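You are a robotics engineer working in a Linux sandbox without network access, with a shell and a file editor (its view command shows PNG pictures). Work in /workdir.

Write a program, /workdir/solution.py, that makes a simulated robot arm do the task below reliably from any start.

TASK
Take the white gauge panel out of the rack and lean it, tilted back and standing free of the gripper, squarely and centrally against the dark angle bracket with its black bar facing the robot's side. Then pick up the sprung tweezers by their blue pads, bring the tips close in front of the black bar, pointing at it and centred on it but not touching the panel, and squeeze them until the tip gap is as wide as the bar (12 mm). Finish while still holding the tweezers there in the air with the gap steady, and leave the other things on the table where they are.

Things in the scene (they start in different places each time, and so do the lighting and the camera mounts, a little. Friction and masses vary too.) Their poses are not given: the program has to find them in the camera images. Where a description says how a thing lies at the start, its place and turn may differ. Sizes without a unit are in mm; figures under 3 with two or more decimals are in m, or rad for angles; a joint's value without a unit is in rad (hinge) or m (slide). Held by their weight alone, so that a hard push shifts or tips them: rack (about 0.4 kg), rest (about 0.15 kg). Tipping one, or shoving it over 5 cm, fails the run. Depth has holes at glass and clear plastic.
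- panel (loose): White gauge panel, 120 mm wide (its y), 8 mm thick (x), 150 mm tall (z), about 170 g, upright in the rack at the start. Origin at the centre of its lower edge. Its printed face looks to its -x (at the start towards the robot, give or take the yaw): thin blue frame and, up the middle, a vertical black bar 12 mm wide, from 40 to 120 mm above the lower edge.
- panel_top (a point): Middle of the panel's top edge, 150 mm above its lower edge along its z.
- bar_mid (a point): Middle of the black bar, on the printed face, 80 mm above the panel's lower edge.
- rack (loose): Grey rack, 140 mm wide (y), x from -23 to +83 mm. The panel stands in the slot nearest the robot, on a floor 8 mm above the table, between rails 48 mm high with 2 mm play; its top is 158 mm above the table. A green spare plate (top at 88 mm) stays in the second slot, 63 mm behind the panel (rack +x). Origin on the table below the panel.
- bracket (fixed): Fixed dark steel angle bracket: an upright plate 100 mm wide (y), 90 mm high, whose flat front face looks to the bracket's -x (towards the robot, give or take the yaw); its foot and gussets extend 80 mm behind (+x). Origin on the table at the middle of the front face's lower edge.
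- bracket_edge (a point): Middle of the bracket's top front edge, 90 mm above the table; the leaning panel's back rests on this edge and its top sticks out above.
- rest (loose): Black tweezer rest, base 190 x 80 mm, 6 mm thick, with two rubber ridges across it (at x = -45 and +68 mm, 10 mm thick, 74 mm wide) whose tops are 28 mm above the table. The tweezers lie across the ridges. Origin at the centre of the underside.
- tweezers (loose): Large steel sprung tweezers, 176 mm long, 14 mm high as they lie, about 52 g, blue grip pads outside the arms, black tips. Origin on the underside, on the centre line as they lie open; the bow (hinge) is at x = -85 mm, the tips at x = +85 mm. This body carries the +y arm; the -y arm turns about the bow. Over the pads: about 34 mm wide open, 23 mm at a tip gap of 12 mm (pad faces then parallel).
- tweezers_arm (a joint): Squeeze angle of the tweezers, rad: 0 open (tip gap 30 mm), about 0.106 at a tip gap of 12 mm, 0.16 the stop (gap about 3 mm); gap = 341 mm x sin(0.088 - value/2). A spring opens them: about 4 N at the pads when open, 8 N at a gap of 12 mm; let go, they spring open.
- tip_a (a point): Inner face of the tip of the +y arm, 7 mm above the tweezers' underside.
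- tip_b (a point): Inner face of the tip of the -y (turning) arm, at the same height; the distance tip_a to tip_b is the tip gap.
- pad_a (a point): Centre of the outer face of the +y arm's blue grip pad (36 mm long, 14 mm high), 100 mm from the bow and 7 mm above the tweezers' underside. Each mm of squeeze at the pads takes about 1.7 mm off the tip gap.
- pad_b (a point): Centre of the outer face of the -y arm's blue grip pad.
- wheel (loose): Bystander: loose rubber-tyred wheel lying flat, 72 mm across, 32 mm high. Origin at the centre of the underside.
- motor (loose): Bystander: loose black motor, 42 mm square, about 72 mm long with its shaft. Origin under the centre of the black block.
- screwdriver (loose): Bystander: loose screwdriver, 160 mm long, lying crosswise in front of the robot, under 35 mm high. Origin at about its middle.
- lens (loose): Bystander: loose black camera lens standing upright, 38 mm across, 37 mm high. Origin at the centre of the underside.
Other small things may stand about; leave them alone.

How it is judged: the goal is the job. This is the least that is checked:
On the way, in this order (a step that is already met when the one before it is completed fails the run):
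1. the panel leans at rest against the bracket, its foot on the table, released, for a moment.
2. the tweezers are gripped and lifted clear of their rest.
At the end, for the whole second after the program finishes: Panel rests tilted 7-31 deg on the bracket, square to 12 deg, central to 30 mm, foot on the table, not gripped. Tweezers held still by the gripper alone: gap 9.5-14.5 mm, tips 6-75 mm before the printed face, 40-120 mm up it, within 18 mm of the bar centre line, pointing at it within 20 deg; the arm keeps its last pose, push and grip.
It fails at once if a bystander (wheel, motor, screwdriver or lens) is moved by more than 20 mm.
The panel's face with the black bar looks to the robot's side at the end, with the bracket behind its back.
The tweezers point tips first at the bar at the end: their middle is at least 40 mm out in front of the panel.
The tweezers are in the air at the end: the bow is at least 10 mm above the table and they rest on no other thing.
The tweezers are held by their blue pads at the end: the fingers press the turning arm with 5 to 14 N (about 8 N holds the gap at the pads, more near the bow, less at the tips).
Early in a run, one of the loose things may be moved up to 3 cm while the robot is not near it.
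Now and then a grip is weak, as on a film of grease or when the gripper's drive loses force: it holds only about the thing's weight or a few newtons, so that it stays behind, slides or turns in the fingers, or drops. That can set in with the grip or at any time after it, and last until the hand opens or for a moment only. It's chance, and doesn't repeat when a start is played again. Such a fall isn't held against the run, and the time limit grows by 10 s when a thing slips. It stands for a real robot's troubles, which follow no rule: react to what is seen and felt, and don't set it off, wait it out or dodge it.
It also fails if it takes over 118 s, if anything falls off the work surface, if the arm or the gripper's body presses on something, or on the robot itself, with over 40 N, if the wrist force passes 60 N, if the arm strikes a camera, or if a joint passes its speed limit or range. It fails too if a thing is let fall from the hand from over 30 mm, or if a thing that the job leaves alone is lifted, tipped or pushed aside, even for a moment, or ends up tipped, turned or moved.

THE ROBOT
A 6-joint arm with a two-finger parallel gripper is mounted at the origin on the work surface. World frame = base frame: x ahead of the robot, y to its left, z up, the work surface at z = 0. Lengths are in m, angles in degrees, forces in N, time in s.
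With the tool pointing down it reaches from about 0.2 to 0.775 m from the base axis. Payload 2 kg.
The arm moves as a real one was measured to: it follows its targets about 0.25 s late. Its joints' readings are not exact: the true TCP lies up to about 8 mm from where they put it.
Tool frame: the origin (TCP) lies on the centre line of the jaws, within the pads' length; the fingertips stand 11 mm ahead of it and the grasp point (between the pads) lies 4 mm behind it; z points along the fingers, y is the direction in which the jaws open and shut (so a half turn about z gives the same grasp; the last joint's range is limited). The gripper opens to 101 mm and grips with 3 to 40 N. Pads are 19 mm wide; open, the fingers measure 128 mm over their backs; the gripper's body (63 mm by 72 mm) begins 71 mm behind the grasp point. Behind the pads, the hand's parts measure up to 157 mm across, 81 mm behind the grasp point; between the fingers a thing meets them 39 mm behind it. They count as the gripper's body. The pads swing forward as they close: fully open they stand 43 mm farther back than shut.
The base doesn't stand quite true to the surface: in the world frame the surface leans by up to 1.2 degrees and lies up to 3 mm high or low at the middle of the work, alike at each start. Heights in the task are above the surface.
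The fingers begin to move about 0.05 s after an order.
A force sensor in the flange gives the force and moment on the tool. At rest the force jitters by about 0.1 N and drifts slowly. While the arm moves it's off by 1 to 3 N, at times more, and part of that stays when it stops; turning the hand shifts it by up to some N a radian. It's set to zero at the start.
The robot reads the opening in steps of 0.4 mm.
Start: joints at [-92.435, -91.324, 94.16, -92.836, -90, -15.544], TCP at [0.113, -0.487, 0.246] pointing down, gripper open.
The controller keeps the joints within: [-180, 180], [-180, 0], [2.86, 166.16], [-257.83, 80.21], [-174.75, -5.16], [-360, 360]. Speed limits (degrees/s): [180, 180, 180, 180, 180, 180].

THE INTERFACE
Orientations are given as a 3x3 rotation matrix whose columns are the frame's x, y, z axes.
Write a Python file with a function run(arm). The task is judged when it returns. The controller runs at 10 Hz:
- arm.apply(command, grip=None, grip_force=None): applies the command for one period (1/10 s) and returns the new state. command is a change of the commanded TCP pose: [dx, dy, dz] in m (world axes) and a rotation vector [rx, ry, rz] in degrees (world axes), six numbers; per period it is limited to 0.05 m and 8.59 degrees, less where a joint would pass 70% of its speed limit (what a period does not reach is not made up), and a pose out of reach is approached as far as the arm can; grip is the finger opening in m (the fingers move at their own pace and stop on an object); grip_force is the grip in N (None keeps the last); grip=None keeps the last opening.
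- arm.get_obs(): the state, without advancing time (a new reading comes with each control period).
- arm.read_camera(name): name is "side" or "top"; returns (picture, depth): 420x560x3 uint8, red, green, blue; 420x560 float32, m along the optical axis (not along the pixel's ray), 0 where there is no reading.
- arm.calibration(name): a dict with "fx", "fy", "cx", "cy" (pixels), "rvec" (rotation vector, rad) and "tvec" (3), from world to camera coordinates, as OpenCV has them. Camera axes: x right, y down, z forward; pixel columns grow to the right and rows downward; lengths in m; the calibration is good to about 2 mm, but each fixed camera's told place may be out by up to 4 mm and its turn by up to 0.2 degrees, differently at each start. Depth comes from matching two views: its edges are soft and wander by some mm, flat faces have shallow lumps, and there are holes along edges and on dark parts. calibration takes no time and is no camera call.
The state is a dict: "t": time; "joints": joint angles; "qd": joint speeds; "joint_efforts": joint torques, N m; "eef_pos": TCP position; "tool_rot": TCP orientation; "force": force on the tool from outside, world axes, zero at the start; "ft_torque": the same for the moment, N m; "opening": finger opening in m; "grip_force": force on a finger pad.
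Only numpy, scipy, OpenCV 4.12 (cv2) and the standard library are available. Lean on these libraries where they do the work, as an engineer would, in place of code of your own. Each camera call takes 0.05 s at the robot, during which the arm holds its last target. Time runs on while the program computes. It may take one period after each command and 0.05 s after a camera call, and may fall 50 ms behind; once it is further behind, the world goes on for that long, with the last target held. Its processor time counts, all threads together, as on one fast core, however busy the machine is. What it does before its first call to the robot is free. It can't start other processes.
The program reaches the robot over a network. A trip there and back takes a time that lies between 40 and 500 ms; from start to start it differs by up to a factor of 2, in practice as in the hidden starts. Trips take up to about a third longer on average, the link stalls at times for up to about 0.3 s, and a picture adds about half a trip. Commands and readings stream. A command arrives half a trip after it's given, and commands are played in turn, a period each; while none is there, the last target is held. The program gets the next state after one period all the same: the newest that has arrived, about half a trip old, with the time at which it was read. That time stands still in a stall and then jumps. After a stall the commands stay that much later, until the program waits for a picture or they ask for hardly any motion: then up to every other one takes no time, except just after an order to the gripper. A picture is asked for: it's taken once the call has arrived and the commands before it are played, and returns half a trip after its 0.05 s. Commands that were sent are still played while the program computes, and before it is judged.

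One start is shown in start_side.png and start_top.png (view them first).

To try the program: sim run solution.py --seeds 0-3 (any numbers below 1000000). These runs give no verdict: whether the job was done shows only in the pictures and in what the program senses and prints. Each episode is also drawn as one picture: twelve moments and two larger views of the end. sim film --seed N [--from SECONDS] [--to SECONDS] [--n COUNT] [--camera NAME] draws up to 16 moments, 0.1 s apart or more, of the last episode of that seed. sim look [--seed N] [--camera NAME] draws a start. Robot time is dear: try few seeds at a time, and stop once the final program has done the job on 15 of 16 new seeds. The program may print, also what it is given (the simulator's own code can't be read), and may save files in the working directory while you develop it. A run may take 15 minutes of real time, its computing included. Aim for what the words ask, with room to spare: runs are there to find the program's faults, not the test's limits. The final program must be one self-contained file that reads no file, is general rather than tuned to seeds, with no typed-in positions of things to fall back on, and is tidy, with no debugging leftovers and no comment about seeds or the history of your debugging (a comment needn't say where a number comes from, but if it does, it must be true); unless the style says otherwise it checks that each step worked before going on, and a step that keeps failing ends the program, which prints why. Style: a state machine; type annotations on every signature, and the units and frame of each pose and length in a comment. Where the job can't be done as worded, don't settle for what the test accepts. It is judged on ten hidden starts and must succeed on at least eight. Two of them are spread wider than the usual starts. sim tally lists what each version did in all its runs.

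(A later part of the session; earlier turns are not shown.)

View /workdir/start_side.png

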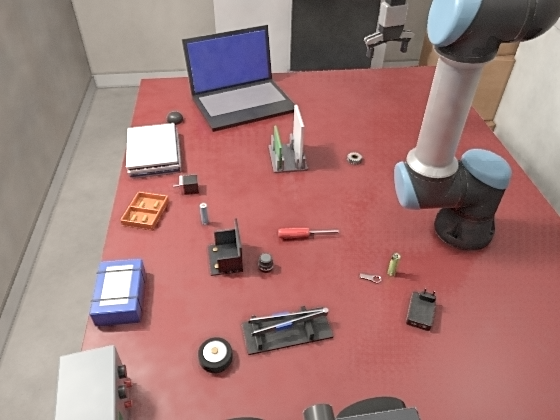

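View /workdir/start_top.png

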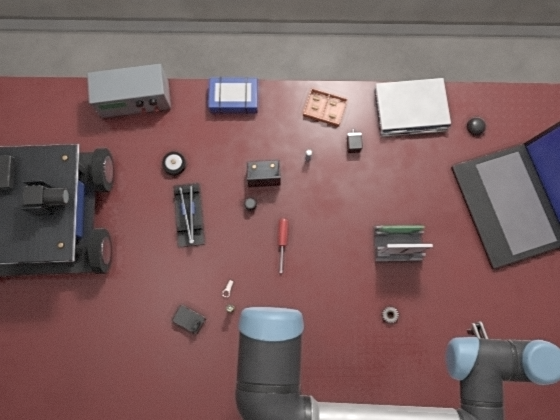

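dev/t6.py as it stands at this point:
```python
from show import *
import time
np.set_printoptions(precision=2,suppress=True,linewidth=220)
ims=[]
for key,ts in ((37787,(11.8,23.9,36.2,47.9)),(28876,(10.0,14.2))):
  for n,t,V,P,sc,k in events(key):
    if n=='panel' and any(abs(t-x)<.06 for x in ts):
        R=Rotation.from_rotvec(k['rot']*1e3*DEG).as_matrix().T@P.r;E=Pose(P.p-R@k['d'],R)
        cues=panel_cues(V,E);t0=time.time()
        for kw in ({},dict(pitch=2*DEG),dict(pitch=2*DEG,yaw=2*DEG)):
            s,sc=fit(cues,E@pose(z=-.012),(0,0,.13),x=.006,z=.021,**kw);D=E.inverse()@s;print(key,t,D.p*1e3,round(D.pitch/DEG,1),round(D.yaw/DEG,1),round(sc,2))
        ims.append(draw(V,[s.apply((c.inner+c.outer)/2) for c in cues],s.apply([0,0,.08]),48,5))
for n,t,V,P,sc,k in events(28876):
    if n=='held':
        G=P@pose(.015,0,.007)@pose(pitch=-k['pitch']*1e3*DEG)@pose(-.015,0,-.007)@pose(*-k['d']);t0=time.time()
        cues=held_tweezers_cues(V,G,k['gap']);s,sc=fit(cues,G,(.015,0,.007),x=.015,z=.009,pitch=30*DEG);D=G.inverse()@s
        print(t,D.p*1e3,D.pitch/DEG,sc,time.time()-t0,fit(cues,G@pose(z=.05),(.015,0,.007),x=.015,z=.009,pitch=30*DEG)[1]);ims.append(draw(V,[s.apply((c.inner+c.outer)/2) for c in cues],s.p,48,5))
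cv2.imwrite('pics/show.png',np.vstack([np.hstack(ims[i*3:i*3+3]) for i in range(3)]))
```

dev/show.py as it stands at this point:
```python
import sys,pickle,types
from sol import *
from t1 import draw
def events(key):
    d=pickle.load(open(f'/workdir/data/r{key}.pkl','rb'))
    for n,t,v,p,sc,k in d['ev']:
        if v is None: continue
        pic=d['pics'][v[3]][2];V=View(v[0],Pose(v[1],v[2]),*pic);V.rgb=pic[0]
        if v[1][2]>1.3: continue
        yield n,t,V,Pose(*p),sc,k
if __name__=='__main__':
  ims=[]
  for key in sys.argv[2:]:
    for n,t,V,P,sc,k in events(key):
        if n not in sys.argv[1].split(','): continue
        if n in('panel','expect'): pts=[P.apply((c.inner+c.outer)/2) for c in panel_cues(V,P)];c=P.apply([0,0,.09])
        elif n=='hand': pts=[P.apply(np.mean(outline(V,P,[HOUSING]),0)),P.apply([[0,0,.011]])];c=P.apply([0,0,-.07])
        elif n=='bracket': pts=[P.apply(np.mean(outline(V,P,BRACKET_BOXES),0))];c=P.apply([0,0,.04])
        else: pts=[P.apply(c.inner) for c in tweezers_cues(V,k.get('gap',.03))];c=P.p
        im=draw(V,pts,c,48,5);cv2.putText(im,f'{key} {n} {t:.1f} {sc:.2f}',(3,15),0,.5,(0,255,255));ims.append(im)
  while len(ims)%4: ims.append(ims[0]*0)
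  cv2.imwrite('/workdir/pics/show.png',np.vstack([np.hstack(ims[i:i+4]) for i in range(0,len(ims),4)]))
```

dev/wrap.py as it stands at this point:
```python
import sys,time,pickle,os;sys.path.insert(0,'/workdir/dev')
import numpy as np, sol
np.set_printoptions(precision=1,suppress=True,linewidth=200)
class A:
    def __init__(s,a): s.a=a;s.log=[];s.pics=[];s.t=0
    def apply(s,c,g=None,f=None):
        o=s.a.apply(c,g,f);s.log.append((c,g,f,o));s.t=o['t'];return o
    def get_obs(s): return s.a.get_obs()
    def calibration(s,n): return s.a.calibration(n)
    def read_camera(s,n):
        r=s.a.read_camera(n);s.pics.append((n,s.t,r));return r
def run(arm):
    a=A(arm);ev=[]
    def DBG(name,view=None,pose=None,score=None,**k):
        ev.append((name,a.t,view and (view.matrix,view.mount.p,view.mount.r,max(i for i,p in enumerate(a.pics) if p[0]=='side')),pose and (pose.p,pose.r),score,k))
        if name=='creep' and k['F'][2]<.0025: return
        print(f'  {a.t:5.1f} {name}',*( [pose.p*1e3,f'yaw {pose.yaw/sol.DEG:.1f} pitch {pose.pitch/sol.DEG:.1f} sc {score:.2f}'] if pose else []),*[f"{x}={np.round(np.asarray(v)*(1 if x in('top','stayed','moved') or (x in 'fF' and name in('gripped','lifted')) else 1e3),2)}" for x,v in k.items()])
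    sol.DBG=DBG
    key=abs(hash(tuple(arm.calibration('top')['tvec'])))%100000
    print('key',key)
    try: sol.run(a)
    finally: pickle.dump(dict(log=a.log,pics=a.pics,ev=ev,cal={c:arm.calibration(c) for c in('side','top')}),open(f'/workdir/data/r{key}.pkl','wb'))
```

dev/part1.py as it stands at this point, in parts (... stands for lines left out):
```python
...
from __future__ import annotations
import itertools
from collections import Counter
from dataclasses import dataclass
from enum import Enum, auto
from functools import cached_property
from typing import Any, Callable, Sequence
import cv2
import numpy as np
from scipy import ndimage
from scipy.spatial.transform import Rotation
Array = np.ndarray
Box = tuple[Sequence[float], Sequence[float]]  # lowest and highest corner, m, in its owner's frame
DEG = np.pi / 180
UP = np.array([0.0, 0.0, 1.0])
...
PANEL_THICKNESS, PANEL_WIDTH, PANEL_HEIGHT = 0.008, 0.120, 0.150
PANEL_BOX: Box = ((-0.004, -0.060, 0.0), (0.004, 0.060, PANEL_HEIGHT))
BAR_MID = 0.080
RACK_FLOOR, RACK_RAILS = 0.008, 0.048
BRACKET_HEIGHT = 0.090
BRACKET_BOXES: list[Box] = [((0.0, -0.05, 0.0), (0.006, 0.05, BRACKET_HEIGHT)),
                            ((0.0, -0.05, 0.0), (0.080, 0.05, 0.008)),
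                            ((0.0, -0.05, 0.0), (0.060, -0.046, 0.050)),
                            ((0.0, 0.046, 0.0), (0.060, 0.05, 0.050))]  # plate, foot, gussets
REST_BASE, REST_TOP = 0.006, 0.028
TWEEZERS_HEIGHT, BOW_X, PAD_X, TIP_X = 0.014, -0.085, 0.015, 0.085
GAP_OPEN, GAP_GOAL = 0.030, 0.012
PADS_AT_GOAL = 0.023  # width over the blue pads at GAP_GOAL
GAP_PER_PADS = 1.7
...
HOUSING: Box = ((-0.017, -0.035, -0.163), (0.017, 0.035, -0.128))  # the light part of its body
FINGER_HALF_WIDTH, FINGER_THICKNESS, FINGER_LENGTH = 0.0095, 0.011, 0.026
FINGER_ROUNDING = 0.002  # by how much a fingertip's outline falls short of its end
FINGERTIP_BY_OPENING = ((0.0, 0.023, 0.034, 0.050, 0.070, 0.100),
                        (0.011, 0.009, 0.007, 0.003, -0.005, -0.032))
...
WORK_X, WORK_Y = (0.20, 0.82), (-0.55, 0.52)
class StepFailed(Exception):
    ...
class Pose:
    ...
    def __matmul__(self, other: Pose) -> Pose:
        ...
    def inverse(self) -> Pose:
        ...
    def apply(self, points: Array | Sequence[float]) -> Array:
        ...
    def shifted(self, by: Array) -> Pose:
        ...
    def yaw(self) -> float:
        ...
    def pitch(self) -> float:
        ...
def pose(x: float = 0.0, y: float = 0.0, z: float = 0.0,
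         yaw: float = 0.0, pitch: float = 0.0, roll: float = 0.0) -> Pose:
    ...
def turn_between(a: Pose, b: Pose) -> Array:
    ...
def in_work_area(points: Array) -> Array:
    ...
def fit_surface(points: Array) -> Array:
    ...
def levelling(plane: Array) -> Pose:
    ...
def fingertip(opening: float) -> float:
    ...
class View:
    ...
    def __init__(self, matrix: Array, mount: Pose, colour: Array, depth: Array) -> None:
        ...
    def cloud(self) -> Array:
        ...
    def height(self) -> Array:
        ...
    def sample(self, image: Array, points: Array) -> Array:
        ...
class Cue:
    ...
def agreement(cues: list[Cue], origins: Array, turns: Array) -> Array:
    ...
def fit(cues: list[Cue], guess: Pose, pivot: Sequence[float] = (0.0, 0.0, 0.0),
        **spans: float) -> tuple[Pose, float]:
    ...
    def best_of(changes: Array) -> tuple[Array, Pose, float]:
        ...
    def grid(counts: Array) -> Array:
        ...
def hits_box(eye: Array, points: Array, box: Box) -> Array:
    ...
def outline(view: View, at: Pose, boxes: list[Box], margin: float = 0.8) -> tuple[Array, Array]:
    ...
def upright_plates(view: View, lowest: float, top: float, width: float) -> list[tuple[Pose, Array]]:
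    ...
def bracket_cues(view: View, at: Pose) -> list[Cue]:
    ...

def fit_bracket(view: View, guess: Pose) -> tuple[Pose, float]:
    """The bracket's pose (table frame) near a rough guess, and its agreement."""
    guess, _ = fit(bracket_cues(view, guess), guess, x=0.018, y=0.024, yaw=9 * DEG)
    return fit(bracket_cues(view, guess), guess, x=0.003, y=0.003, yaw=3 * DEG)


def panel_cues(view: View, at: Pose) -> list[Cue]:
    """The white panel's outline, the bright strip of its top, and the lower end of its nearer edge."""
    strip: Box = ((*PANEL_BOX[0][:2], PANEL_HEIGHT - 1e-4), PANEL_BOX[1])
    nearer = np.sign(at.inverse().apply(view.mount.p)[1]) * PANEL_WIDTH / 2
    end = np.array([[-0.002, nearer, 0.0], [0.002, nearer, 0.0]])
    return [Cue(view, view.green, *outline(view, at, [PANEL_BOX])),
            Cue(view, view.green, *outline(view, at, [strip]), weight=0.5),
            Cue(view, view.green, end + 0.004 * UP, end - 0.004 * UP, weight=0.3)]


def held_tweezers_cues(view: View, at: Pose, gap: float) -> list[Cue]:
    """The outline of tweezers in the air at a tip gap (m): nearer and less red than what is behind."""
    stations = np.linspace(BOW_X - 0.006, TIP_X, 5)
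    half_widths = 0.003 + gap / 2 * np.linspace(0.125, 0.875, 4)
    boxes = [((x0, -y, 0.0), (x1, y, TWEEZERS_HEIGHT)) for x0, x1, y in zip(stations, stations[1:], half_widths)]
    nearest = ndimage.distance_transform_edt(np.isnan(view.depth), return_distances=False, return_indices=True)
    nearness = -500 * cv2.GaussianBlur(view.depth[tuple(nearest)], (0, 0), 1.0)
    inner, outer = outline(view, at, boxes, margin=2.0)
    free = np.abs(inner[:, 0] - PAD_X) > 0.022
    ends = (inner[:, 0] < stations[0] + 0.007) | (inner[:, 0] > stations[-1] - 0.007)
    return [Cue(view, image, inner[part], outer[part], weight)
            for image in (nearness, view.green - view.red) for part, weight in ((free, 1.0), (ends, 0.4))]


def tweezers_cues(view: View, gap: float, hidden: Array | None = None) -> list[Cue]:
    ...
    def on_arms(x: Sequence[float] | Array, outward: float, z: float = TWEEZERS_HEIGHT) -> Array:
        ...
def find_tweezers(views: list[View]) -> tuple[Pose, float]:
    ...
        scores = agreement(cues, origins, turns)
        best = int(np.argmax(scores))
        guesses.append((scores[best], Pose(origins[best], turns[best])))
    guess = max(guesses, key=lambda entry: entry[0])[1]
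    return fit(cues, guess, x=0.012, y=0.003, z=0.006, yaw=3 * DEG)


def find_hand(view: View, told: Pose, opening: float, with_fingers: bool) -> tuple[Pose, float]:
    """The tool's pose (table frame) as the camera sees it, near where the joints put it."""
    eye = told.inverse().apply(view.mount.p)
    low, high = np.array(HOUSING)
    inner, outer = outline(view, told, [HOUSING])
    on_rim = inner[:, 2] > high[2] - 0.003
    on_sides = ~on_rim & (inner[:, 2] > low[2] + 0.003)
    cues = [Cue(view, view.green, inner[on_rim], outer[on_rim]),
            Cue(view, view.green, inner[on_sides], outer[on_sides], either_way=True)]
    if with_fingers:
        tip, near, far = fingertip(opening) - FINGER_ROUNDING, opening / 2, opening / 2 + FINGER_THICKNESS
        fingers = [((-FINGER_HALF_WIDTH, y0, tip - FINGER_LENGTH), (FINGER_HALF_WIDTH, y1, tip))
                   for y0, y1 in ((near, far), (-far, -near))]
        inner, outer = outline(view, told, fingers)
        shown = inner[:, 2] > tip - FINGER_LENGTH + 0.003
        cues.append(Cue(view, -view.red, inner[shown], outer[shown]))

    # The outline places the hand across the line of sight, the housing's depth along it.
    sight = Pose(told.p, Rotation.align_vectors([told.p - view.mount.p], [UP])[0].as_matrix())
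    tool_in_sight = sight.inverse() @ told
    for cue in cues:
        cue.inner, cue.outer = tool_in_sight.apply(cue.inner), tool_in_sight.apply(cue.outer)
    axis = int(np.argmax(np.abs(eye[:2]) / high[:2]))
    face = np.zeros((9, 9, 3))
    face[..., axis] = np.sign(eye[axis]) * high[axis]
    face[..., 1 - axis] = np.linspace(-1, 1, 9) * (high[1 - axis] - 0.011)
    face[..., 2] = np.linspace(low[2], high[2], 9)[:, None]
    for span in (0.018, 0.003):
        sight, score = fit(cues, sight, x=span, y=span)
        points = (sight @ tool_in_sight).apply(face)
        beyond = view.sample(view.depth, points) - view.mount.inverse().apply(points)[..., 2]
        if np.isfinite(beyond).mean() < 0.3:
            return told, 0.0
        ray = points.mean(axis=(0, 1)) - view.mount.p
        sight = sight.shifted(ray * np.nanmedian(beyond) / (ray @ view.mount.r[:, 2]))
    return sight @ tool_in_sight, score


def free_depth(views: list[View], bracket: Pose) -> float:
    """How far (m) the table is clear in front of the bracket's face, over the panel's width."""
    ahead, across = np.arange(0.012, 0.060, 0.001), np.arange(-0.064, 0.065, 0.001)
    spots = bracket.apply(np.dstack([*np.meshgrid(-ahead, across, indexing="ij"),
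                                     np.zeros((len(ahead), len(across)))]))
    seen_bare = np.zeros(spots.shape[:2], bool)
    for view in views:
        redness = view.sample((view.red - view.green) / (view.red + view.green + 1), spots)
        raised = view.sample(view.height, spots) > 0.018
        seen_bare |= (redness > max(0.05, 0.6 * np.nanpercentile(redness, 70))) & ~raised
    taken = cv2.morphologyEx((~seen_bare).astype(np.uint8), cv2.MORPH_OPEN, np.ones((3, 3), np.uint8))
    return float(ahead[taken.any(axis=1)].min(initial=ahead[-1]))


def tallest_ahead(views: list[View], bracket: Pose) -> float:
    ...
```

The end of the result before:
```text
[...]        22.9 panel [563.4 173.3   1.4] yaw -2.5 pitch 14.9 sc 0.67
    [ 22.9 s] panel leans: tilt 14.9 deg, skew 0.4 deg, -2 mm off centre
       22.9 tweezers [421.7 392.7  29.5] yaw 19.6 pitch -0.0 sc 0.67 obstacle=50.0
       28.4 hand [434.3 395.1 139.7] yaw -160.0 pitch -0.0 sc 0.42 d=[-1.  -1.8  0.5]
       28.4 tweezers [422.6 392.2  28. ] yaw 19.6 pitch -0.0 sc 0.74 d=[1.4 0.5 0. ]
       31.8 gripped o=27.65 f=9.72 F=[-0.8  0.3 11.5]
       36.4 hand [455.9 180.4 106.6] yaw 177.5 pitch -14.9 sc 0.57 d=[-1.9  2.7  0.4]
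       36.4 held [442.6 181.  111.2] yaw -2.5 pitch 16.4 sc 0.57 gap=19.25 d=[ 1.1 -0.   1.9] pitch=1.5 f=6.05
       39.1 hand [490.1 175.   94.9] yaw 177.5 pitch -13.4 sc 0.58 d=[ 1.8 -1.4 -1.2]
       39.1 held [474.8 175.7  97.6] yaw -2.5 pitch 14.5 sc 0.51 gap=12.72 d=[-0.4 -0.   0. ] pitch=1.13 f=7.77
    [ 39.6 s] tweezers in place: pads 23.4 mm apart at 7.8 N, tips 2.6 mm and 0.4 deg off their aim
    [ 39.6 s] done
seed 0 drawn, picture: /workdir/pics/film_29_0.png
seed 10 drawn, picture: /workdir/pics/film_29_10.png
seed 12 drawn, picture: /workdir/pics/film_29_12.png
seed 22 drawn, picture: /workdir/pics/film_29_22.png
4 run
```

```bash
cd /workdir; sed -i 's/^        if n not in sys.argv/        if t>float(os.environ.get("T",999)) or t<float(os.environ.get("T0",-1)): continue\n&/; s/^import sys,/import os,sys,/' dev/show.py; T=37 T0=10 python3 dev/show.py panel,held,hand 17326 41496
```

View /workdir/pics/show.png

```text
Traceback (most recent call last):
  File "/workdir/dev/show.py", line 14, in <module>
    for n,t,V,P,sc,k in events(key):
                        ~~~~~~^^^^^
  File "/workdir/dev/show.py", line 5, in events
    d=pickle.load(open(f'/workdir/data/r{key}.pkl','rb'))
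                  ~~~~^^^^^^^^^^^^^^^^^^^^^^^^^^^^^^^^^^
FileNotFoundError: [Errno 2] No such file or directory: '/workdir/data/r17326.pkl'
```

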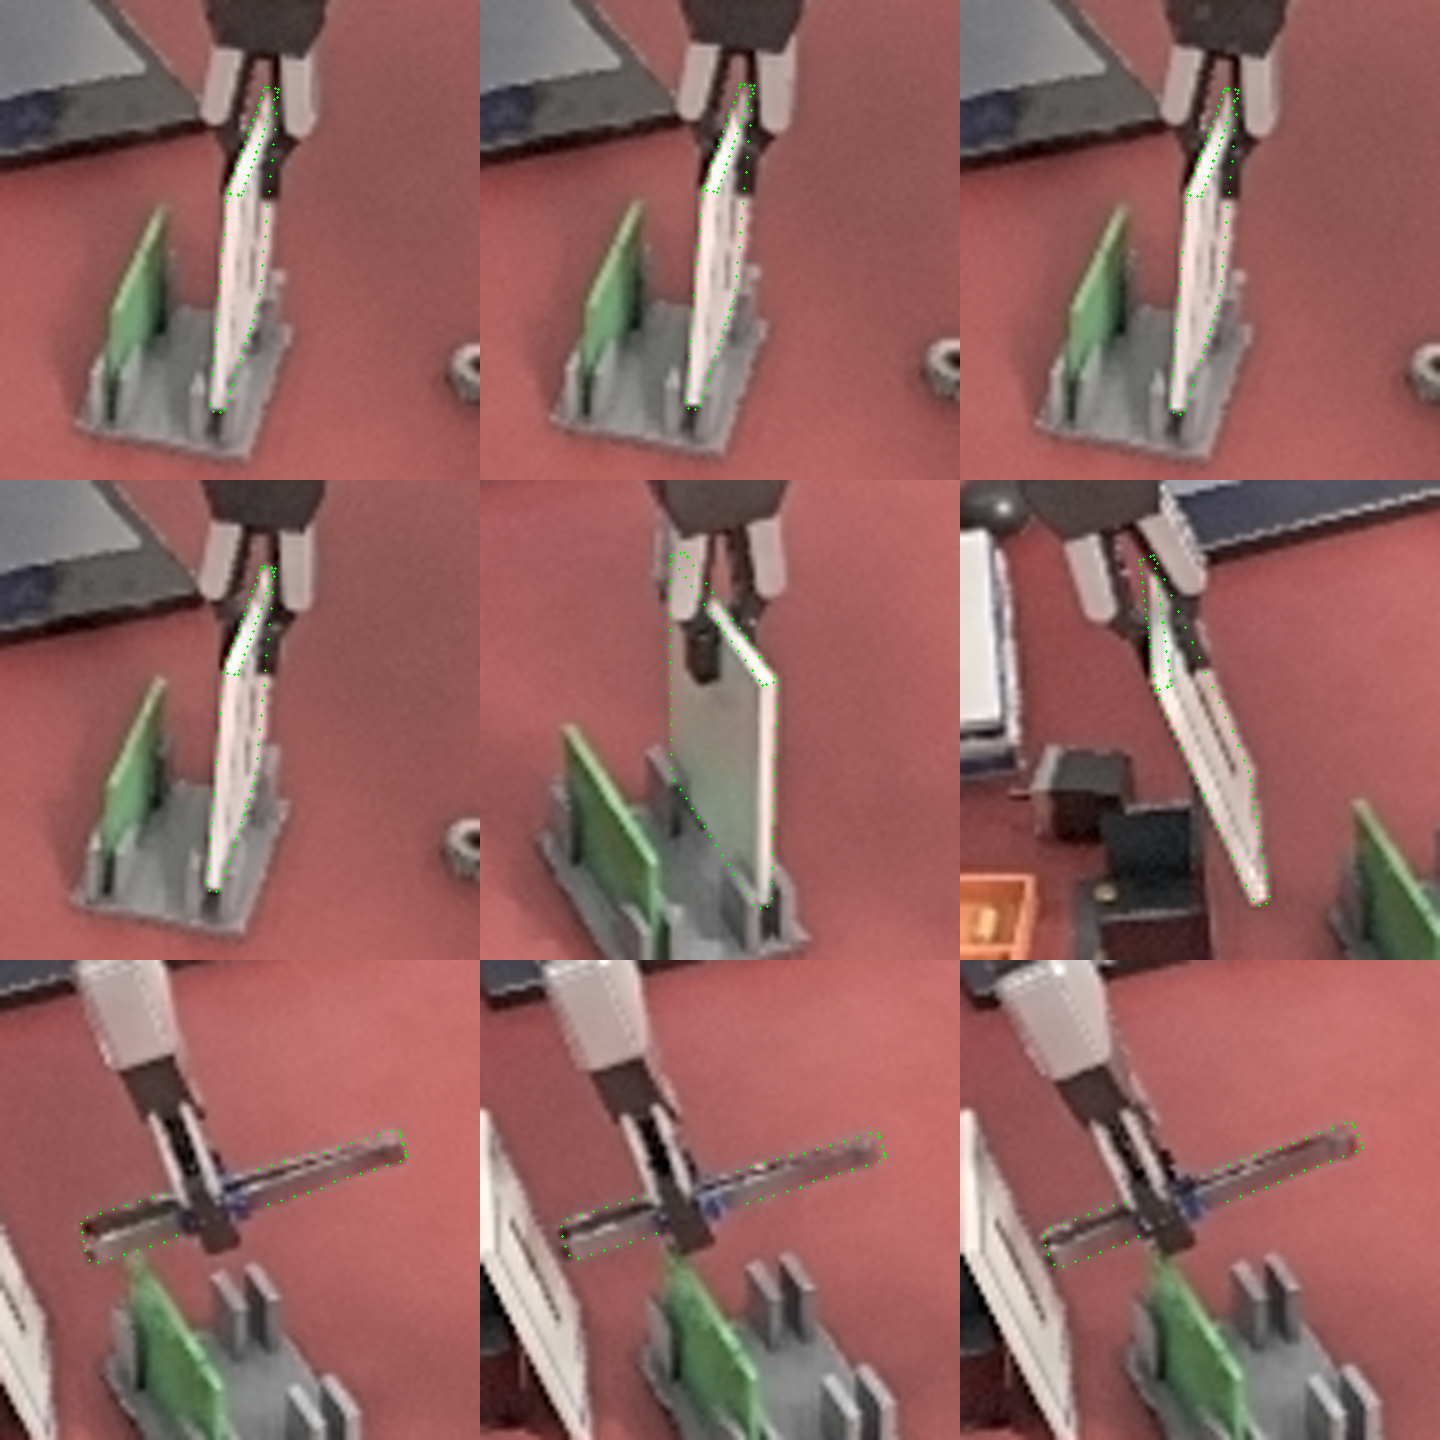

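```bash
cd /workdir; python3 - <<'E'
s=open('dev/wrap.py').read()
s=s.replace("s.t=o['t'];return o","s.t=o['t']\n        if s.t>LIMIT: raise SystemExit('dev limit')\n        return o").replace("class A:","LIMIT=float(open('/workdir/dev/limit').read())\nclass A:")
open('dev/wrap.py','w').write(s)
E
echo 37 > dev/limit; sim run dev/wrap.py --seeds 22 | tail -8; echo 117 > dev/limit;  T=37 T0=10 python3 dev/show.py panel,held,hand 17326 41496
```

View /workdir/pics/show.png

```text
       21.6 tweezers [456.5 253.2  32.5] yaw 24.0 pitch -0.0 sc 0.69 obstacle=50.0
       27.3 hand [468.6 256.7 140.5] yaw -156.0 pitch 0.0 sc 0.52 d=[-2.7 -0.2  1.2]
       27.3 tweezers [457.5 250.8  28. ] yaw 24.0 pitch -0.0 sc 0.72 d=[0. 0. 0.]
       30.9 gripped o=27.65 f=9.9 F=[-2.1  1.1 12.4]
       35.8 hand [485.5  15.8  90.5] yaw 171.6 pitch -9.3 sc 0.38 d=[11.  -3.2 -3.8]
       35.8 held [461.4  19.4  94.8] yaw -8.4 pitch 9.3 sc 0.54 gap=19.25 d=[-9.8 -0.   1.5] pitch=-0.0 f=6.03
seed 22 drawn, picture: /workdir/pics/film_30_22.png
1 run
```

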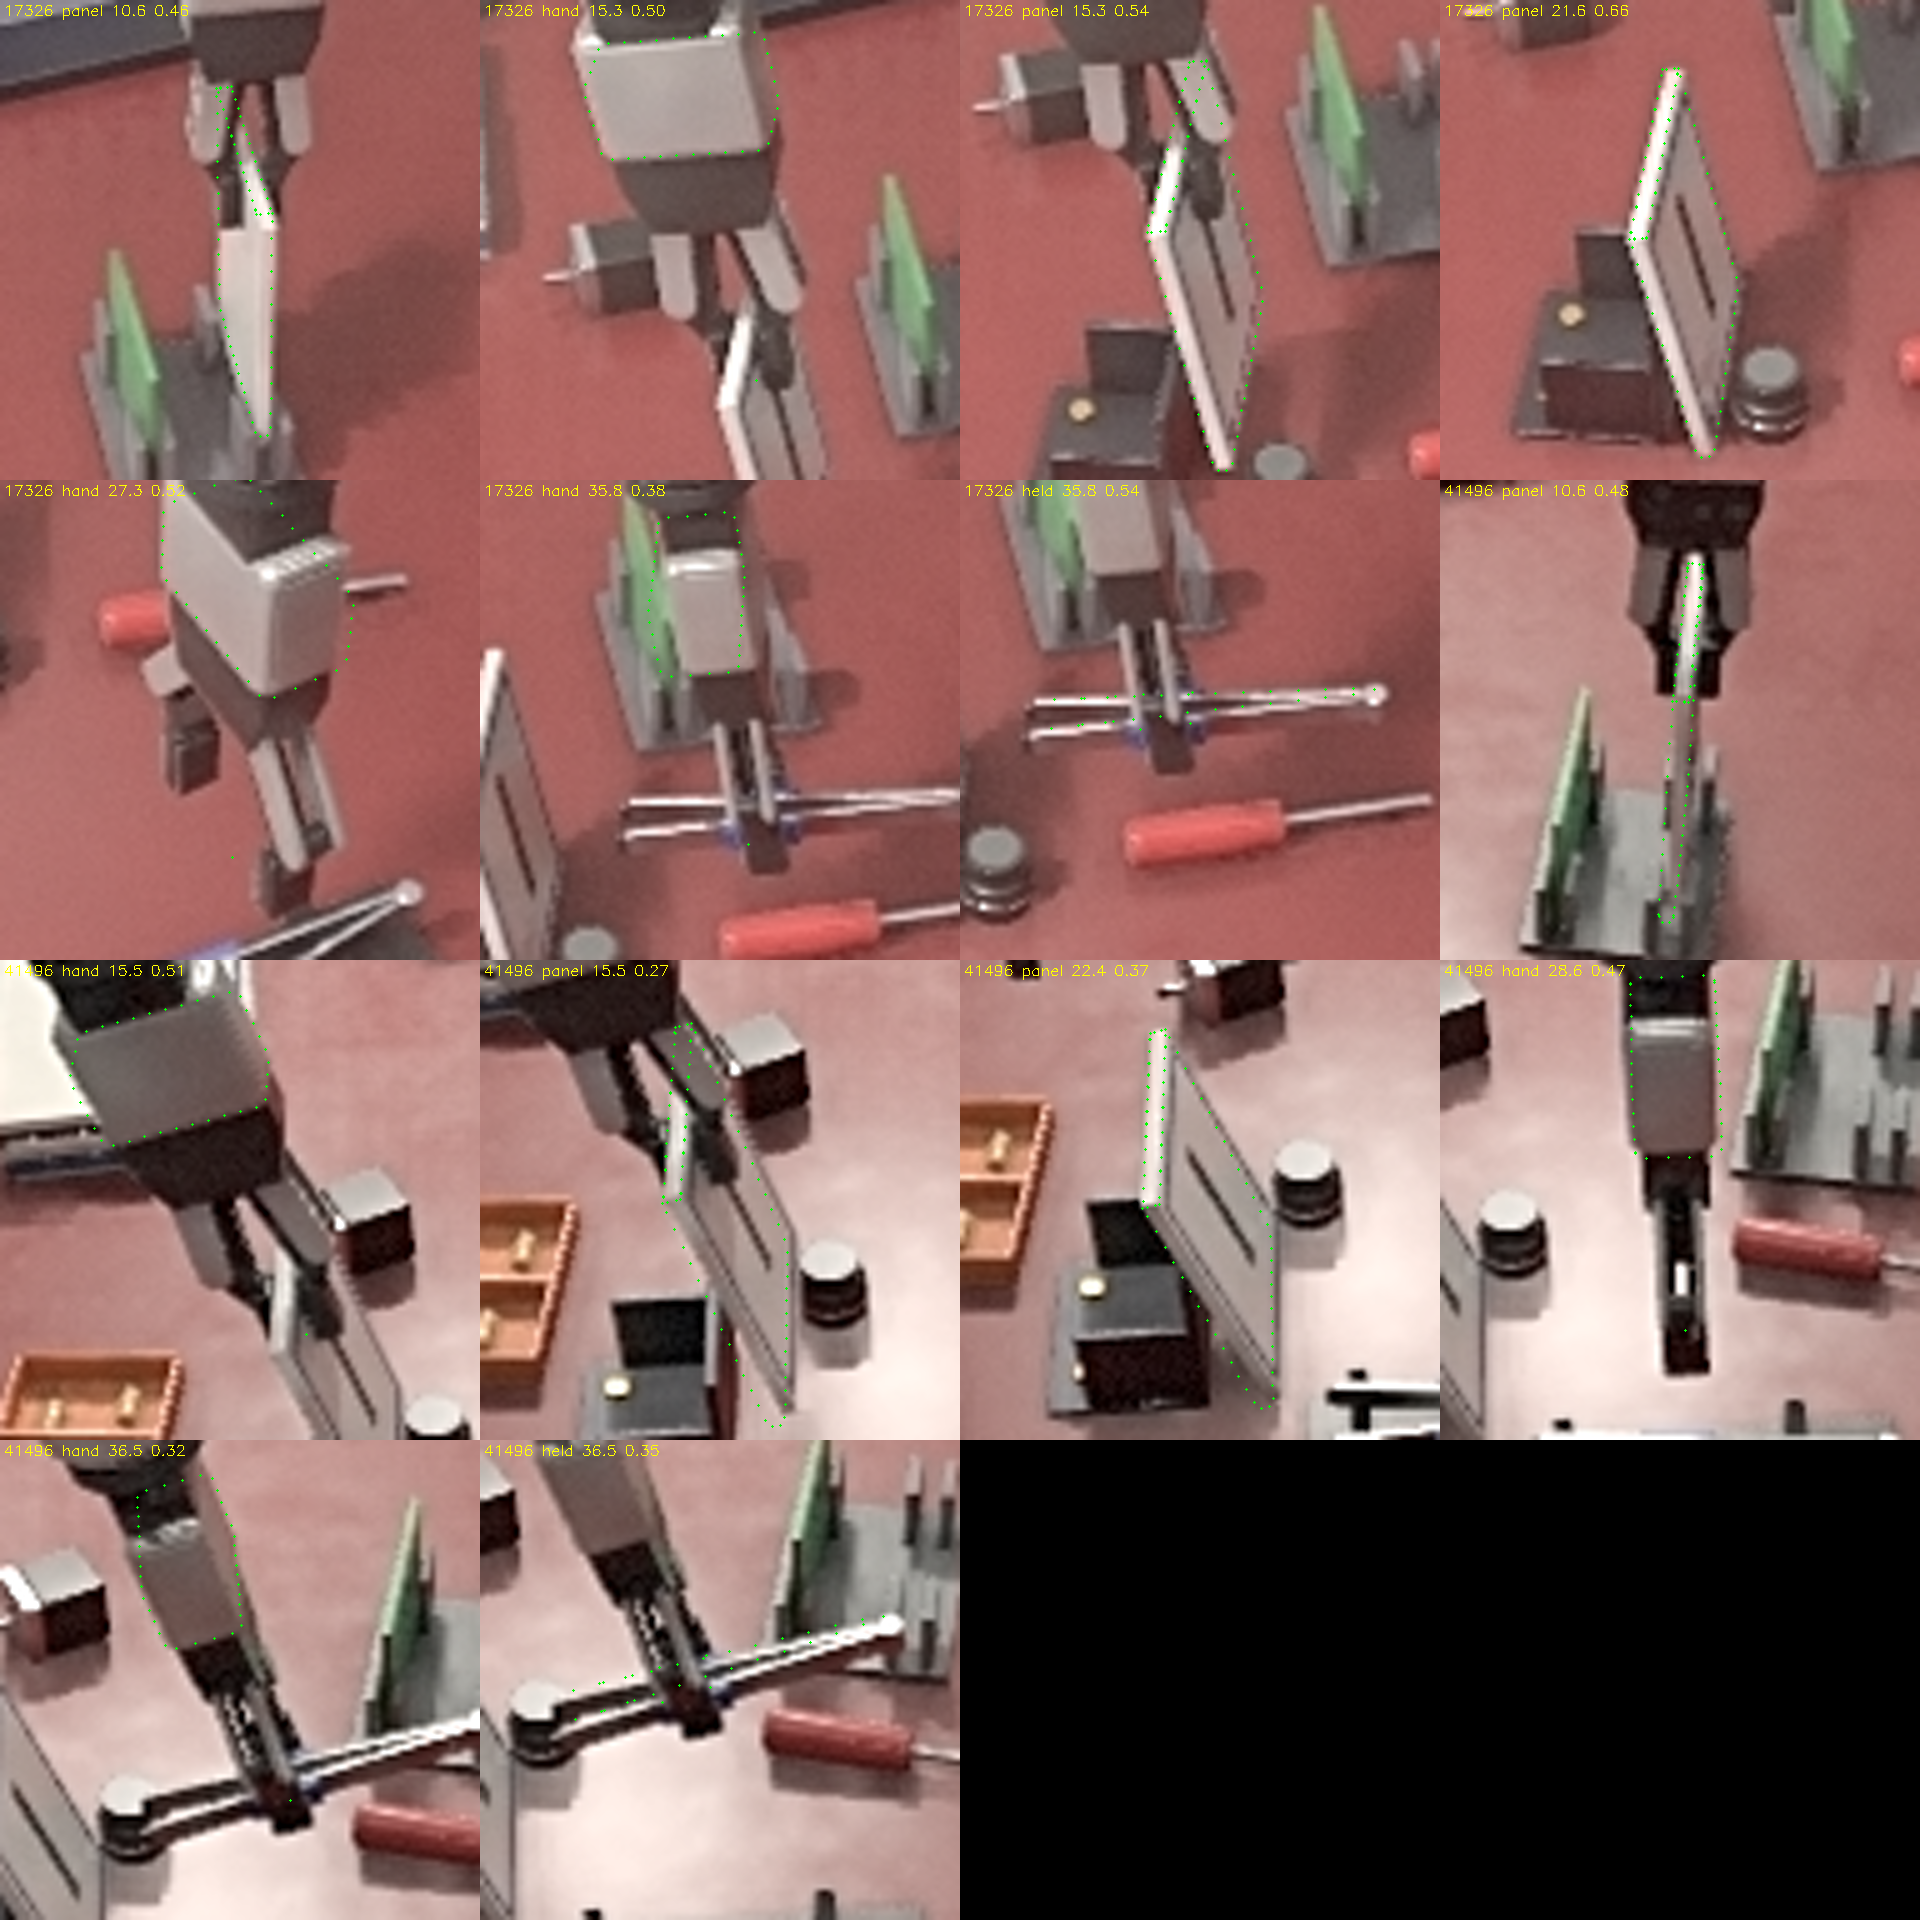

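```bash
cd /workdir; python3 - <<'E'
s=open('dev/part1.py').read()
a=s.index('def panel_cues(');b=s.index('def held_tweezers_cues(')
s=s[:a]+'''def panel_cues(view: View, at: Pose, in_rack: bool = False, in_hand: bool = False) -> list[Cue]:
    """The panel's outline, the bright strip of its top, its lower end and, if in sight, its bar."""
    eye = at.inverse().apply(view.mount.p)
    nearer = np.sign(eye[1])

    def unhidden(inner: Array, outer: Array) -> tuple[Array, Array]:
        behind_rails = in_rack & (inner[:, 2] < RACK_RAILS - RACK_FLOOR)
        behind_hand = in_hand & (inner[:, 2] > 0.085) & (nearer * inner[:, 1] < 0.015)
        return inner[~behind_rails & ~behind_hand], outer[~behind_rails & ~behind_hand]

    rim = unhidden(*outline(view, at, [PANEL_BOX]))
    strip: Box = ((*PANEL_BOX[0][:2], PANEL_HEIGHT - 1e-4), PANEL_BOX[1])
    cues = [Cue(view, view.green, *rim, weight=0.4),
            Cue(view, view.green, *rim, weight=0.6, either_way=True),  # a glaring table outshines the panel
            Cue(view, view.green, *unhidden(*outline(view, at, [strip])), weight=0.5)]
    if not in_rack:
        end = np.array([[x, nearer * PANEL_WIDTH / 2, 0.0] for x in (-0.002, 0.002)])
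        cues.append(Cue(view, view.green, end + 0.004 * UP, end - 0.004 * UP, weight=0.3, either_way=True))
    if -eye[0] > 0.12 * np.linalg.norm(eye):
        bar = np.array([[-PANEL_THICKNESS / 2, 0.0, z] for z in np.linspace(0.046, 0.095, 6)])
        beside = np.array([0.0, 0.02, 0.0])
        cues.append(Cue(view, view.green, np.vstack([bar - beside, bar + beside]), np.vstack([bar, bar]), 0.4))
    return cues


'''+s[b:]
s=s.replace("def find_hand(view: View, told: Pose, opening: float, with_fingers: bool) -> tuple[Pose, float]:\n    \"\"\"The tool's pose (table frame) as the camera sees it, near where the joints put it.\"\"\"",
"def find_hand(view: View, told: Pose, opening: float, with_fingers: bool, span: float) -> tuple[Pose, float]:\n    \"\"\"The tool's pose (table frame) as the camera sees it, within a span (m) of where it should be.\"\"\"")
a=s.index("    # The outline places the hand");b=s.index("def free_depth")
s=s[:a]+'''    # The outline places the hand across the line of sight.
    sight = Pose(told.p, Rotation.align_vectors([told.p - view.mount.p], [UP])[0].as_matrix())
    tool_in_sight = sight.inverse() @ told
    for cue in cues:
        cue.inner, cue.outer = tool_in_sight.apply(cue.inner), tool_in_sight.apply(cue.outer)
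    sight, score = fit(cues, sight, x=span, y=span)

    # The depth of the housing's broad face, if that is in sight, places it along the line.
    across, along = np.meshgrid(np.linspace(-0.024, 0.024, 9), np.linspace(low[2], high[2], 9))
    face = (sight @ tool_in_sight).apply(np.dstack([np.full_like(along, np.sign(eye[0]) * high[0]), across, along]))
    beyond = view.sample(view.depth, face) - view.mount.inverse().apply(face)[..., 2]
    if abs(eye[0]) > abs(eye[1]) and np.isfinite(beyond).mean() > 0.5:
        ray = face.mean(axis=(0, 1)) - view.mount.p
        sight = sight.shifted(ray * np.nanmedian(beyond) / (ray @ view.mount.r[:, 2]))
        sight, score = fit(cues, sight, x=0.003, y=0.003)
    return sight @ tool_in_sight, score


'''+s[b:]
open('dev/part1.py','w').write(s)
E
cat dev/part1.py dev/part2.py > dev/sol.py
cat > dev/t6.py <<'E'
from show import *
import time
np.set_printoptions(precision=1,suppress=True,linewidth=220)
ims=[]
for key in (37787,17326,41496,98277):
  E=None
  for n,t,V,P,sc,k in events(key):
    if n=='expect': E=P
    if n=='hand' and 25<t<33:
        T=P.shifted(-k['d']);h,s=find_hand(V,T,.056,True,.006);print(key,'hand',(h.p-T.p)*1e3,k['d']*1e3,round(s,2))
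    if n!='panel': continue
    if 'stayed' in k:
        cues=panel_cues(V,P,in_rack=True);a=fit(cues,P,x=.003,y=.003,yaw=.05);s,sc=fit(cues,P,x=.036,y=.036,yaw=.2);G=P;print('stay',round(a[1],2))
    elif 'd' in k:
        R=P.r@pose(pitch=-k['pitch']*1e3*DEG).r;G=Pose(P.p-R@k['d'],R);cues=panel_cues(V,G,in_hand=True)
        s,sc=fit(cues,G@pose(z=-.012),(0,0,.15),x=.006,z=.021,pitch=3*DEG)
        print('  alt',[round(fit(cues,G@pose(z=z),(0,0,.15),x=.006,pitch=3*DEG)[1],2) for z in (0,-.012,-.025)])
    elif E:
        G=s=E
        for span in (.015,.003): cues=panel_cues(V,s);s,sc=fit(cues,s,(0,0,.09),x=.003,y=span,yaw=.1,pitch=.1)
    else: continue
    D=G.inverse()@s;print(key,round(t,1),D.p*1e3,round(D.pitch/DEG,1),round(D.yaw/DEG,1),round(sc,2))
    ims.append(draw(V,[s.apply((c.inner+c.outer)/2) for c in cues],s.apply([0,0,.08]),48,5))
cv2.imwrite('pics/show.png',np.vstack([np.hstack(ims[i*4:i*4+4]) for i in range(4)]))
E
python3 dev/t6.py
```

View /workdir/pics/show.png

```text
stay 0.64
37787 5.0 [-0.4 -3.4  0. ] -0.0 -0.0 0.64
  alt [0.61, 0.46, 0.38]
37787 11.6 [-0.8  0.  -0.8] -0.0 -0.0 0.61
  alt [0.71, 0.49, 0.35]
37787 17.5 [-3.6 -0.   1.5] 0.4 -0.0 0.72
37787 24.5 [ 0.8 -3.8  0. ] -0.8 0.0 0.74
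37787 hand [-1.2 -0.   0.1] [-1.2 -0.2 -0.1] 0.61
stay 0.73
17326 4.6 [-1.1 -0.4  0. ] -0.0 2.2 0.73
  alt [0.64, 0.45, 0.42]
17326 10.6 [-2.4  0.   3.4] 1.5 -0.0 0.65
  alt [0.62, 0.4, 0.28]
17326 15.3 [-5.1  0.   1.9] 0.4 0.0 0.63
17326 21.6 [ 2.7 -6.3  0. ] -0.8 1.5 0.66
17326 hand [-2.9 -0.8  1.1] [-2.7 -0.2  1.2] 0.52
stay 0.56
41496 4.8 [  0.4 -10.9   0. ] -0.0 -1.1 0.57
  alt [0.44, 0.28, 0.33]
41496 10.6 [11.2  0.  12.8] -4.1 0.0 0.5
  alt [0.31, 0.25, 0.24]
41496 15.5 [-7.6  0.  12. ] -0.4 -0.0 0.49
41496 22.4 [-5.2 -9.   0. ] 1.9 0.8 0.56
41496 hand [-3.7  0.  -0. ] [-3.8 -1.2 -2.2] 0.47
stay 0.65
98277 4.3 [ 0.  -0.4  0. ] -0.0 0.0 0.65
  alt [0.52, 0.42, 0.35]
98277 9.9 [-1.1  0.   1.1] -0.0 0.0 0.52
  alt [0.61, 0.47, 0.39]
98277 16.1 [-2.9  0.  -1.5] 0.4 0.0 0.62
98277 22.9 [-0.3 -1.5  0. ] -1.5 0.8 0.68
98277 hand [-0.6 -1.6  1.1] [-1.  -1.8  0.5] 0.41
```

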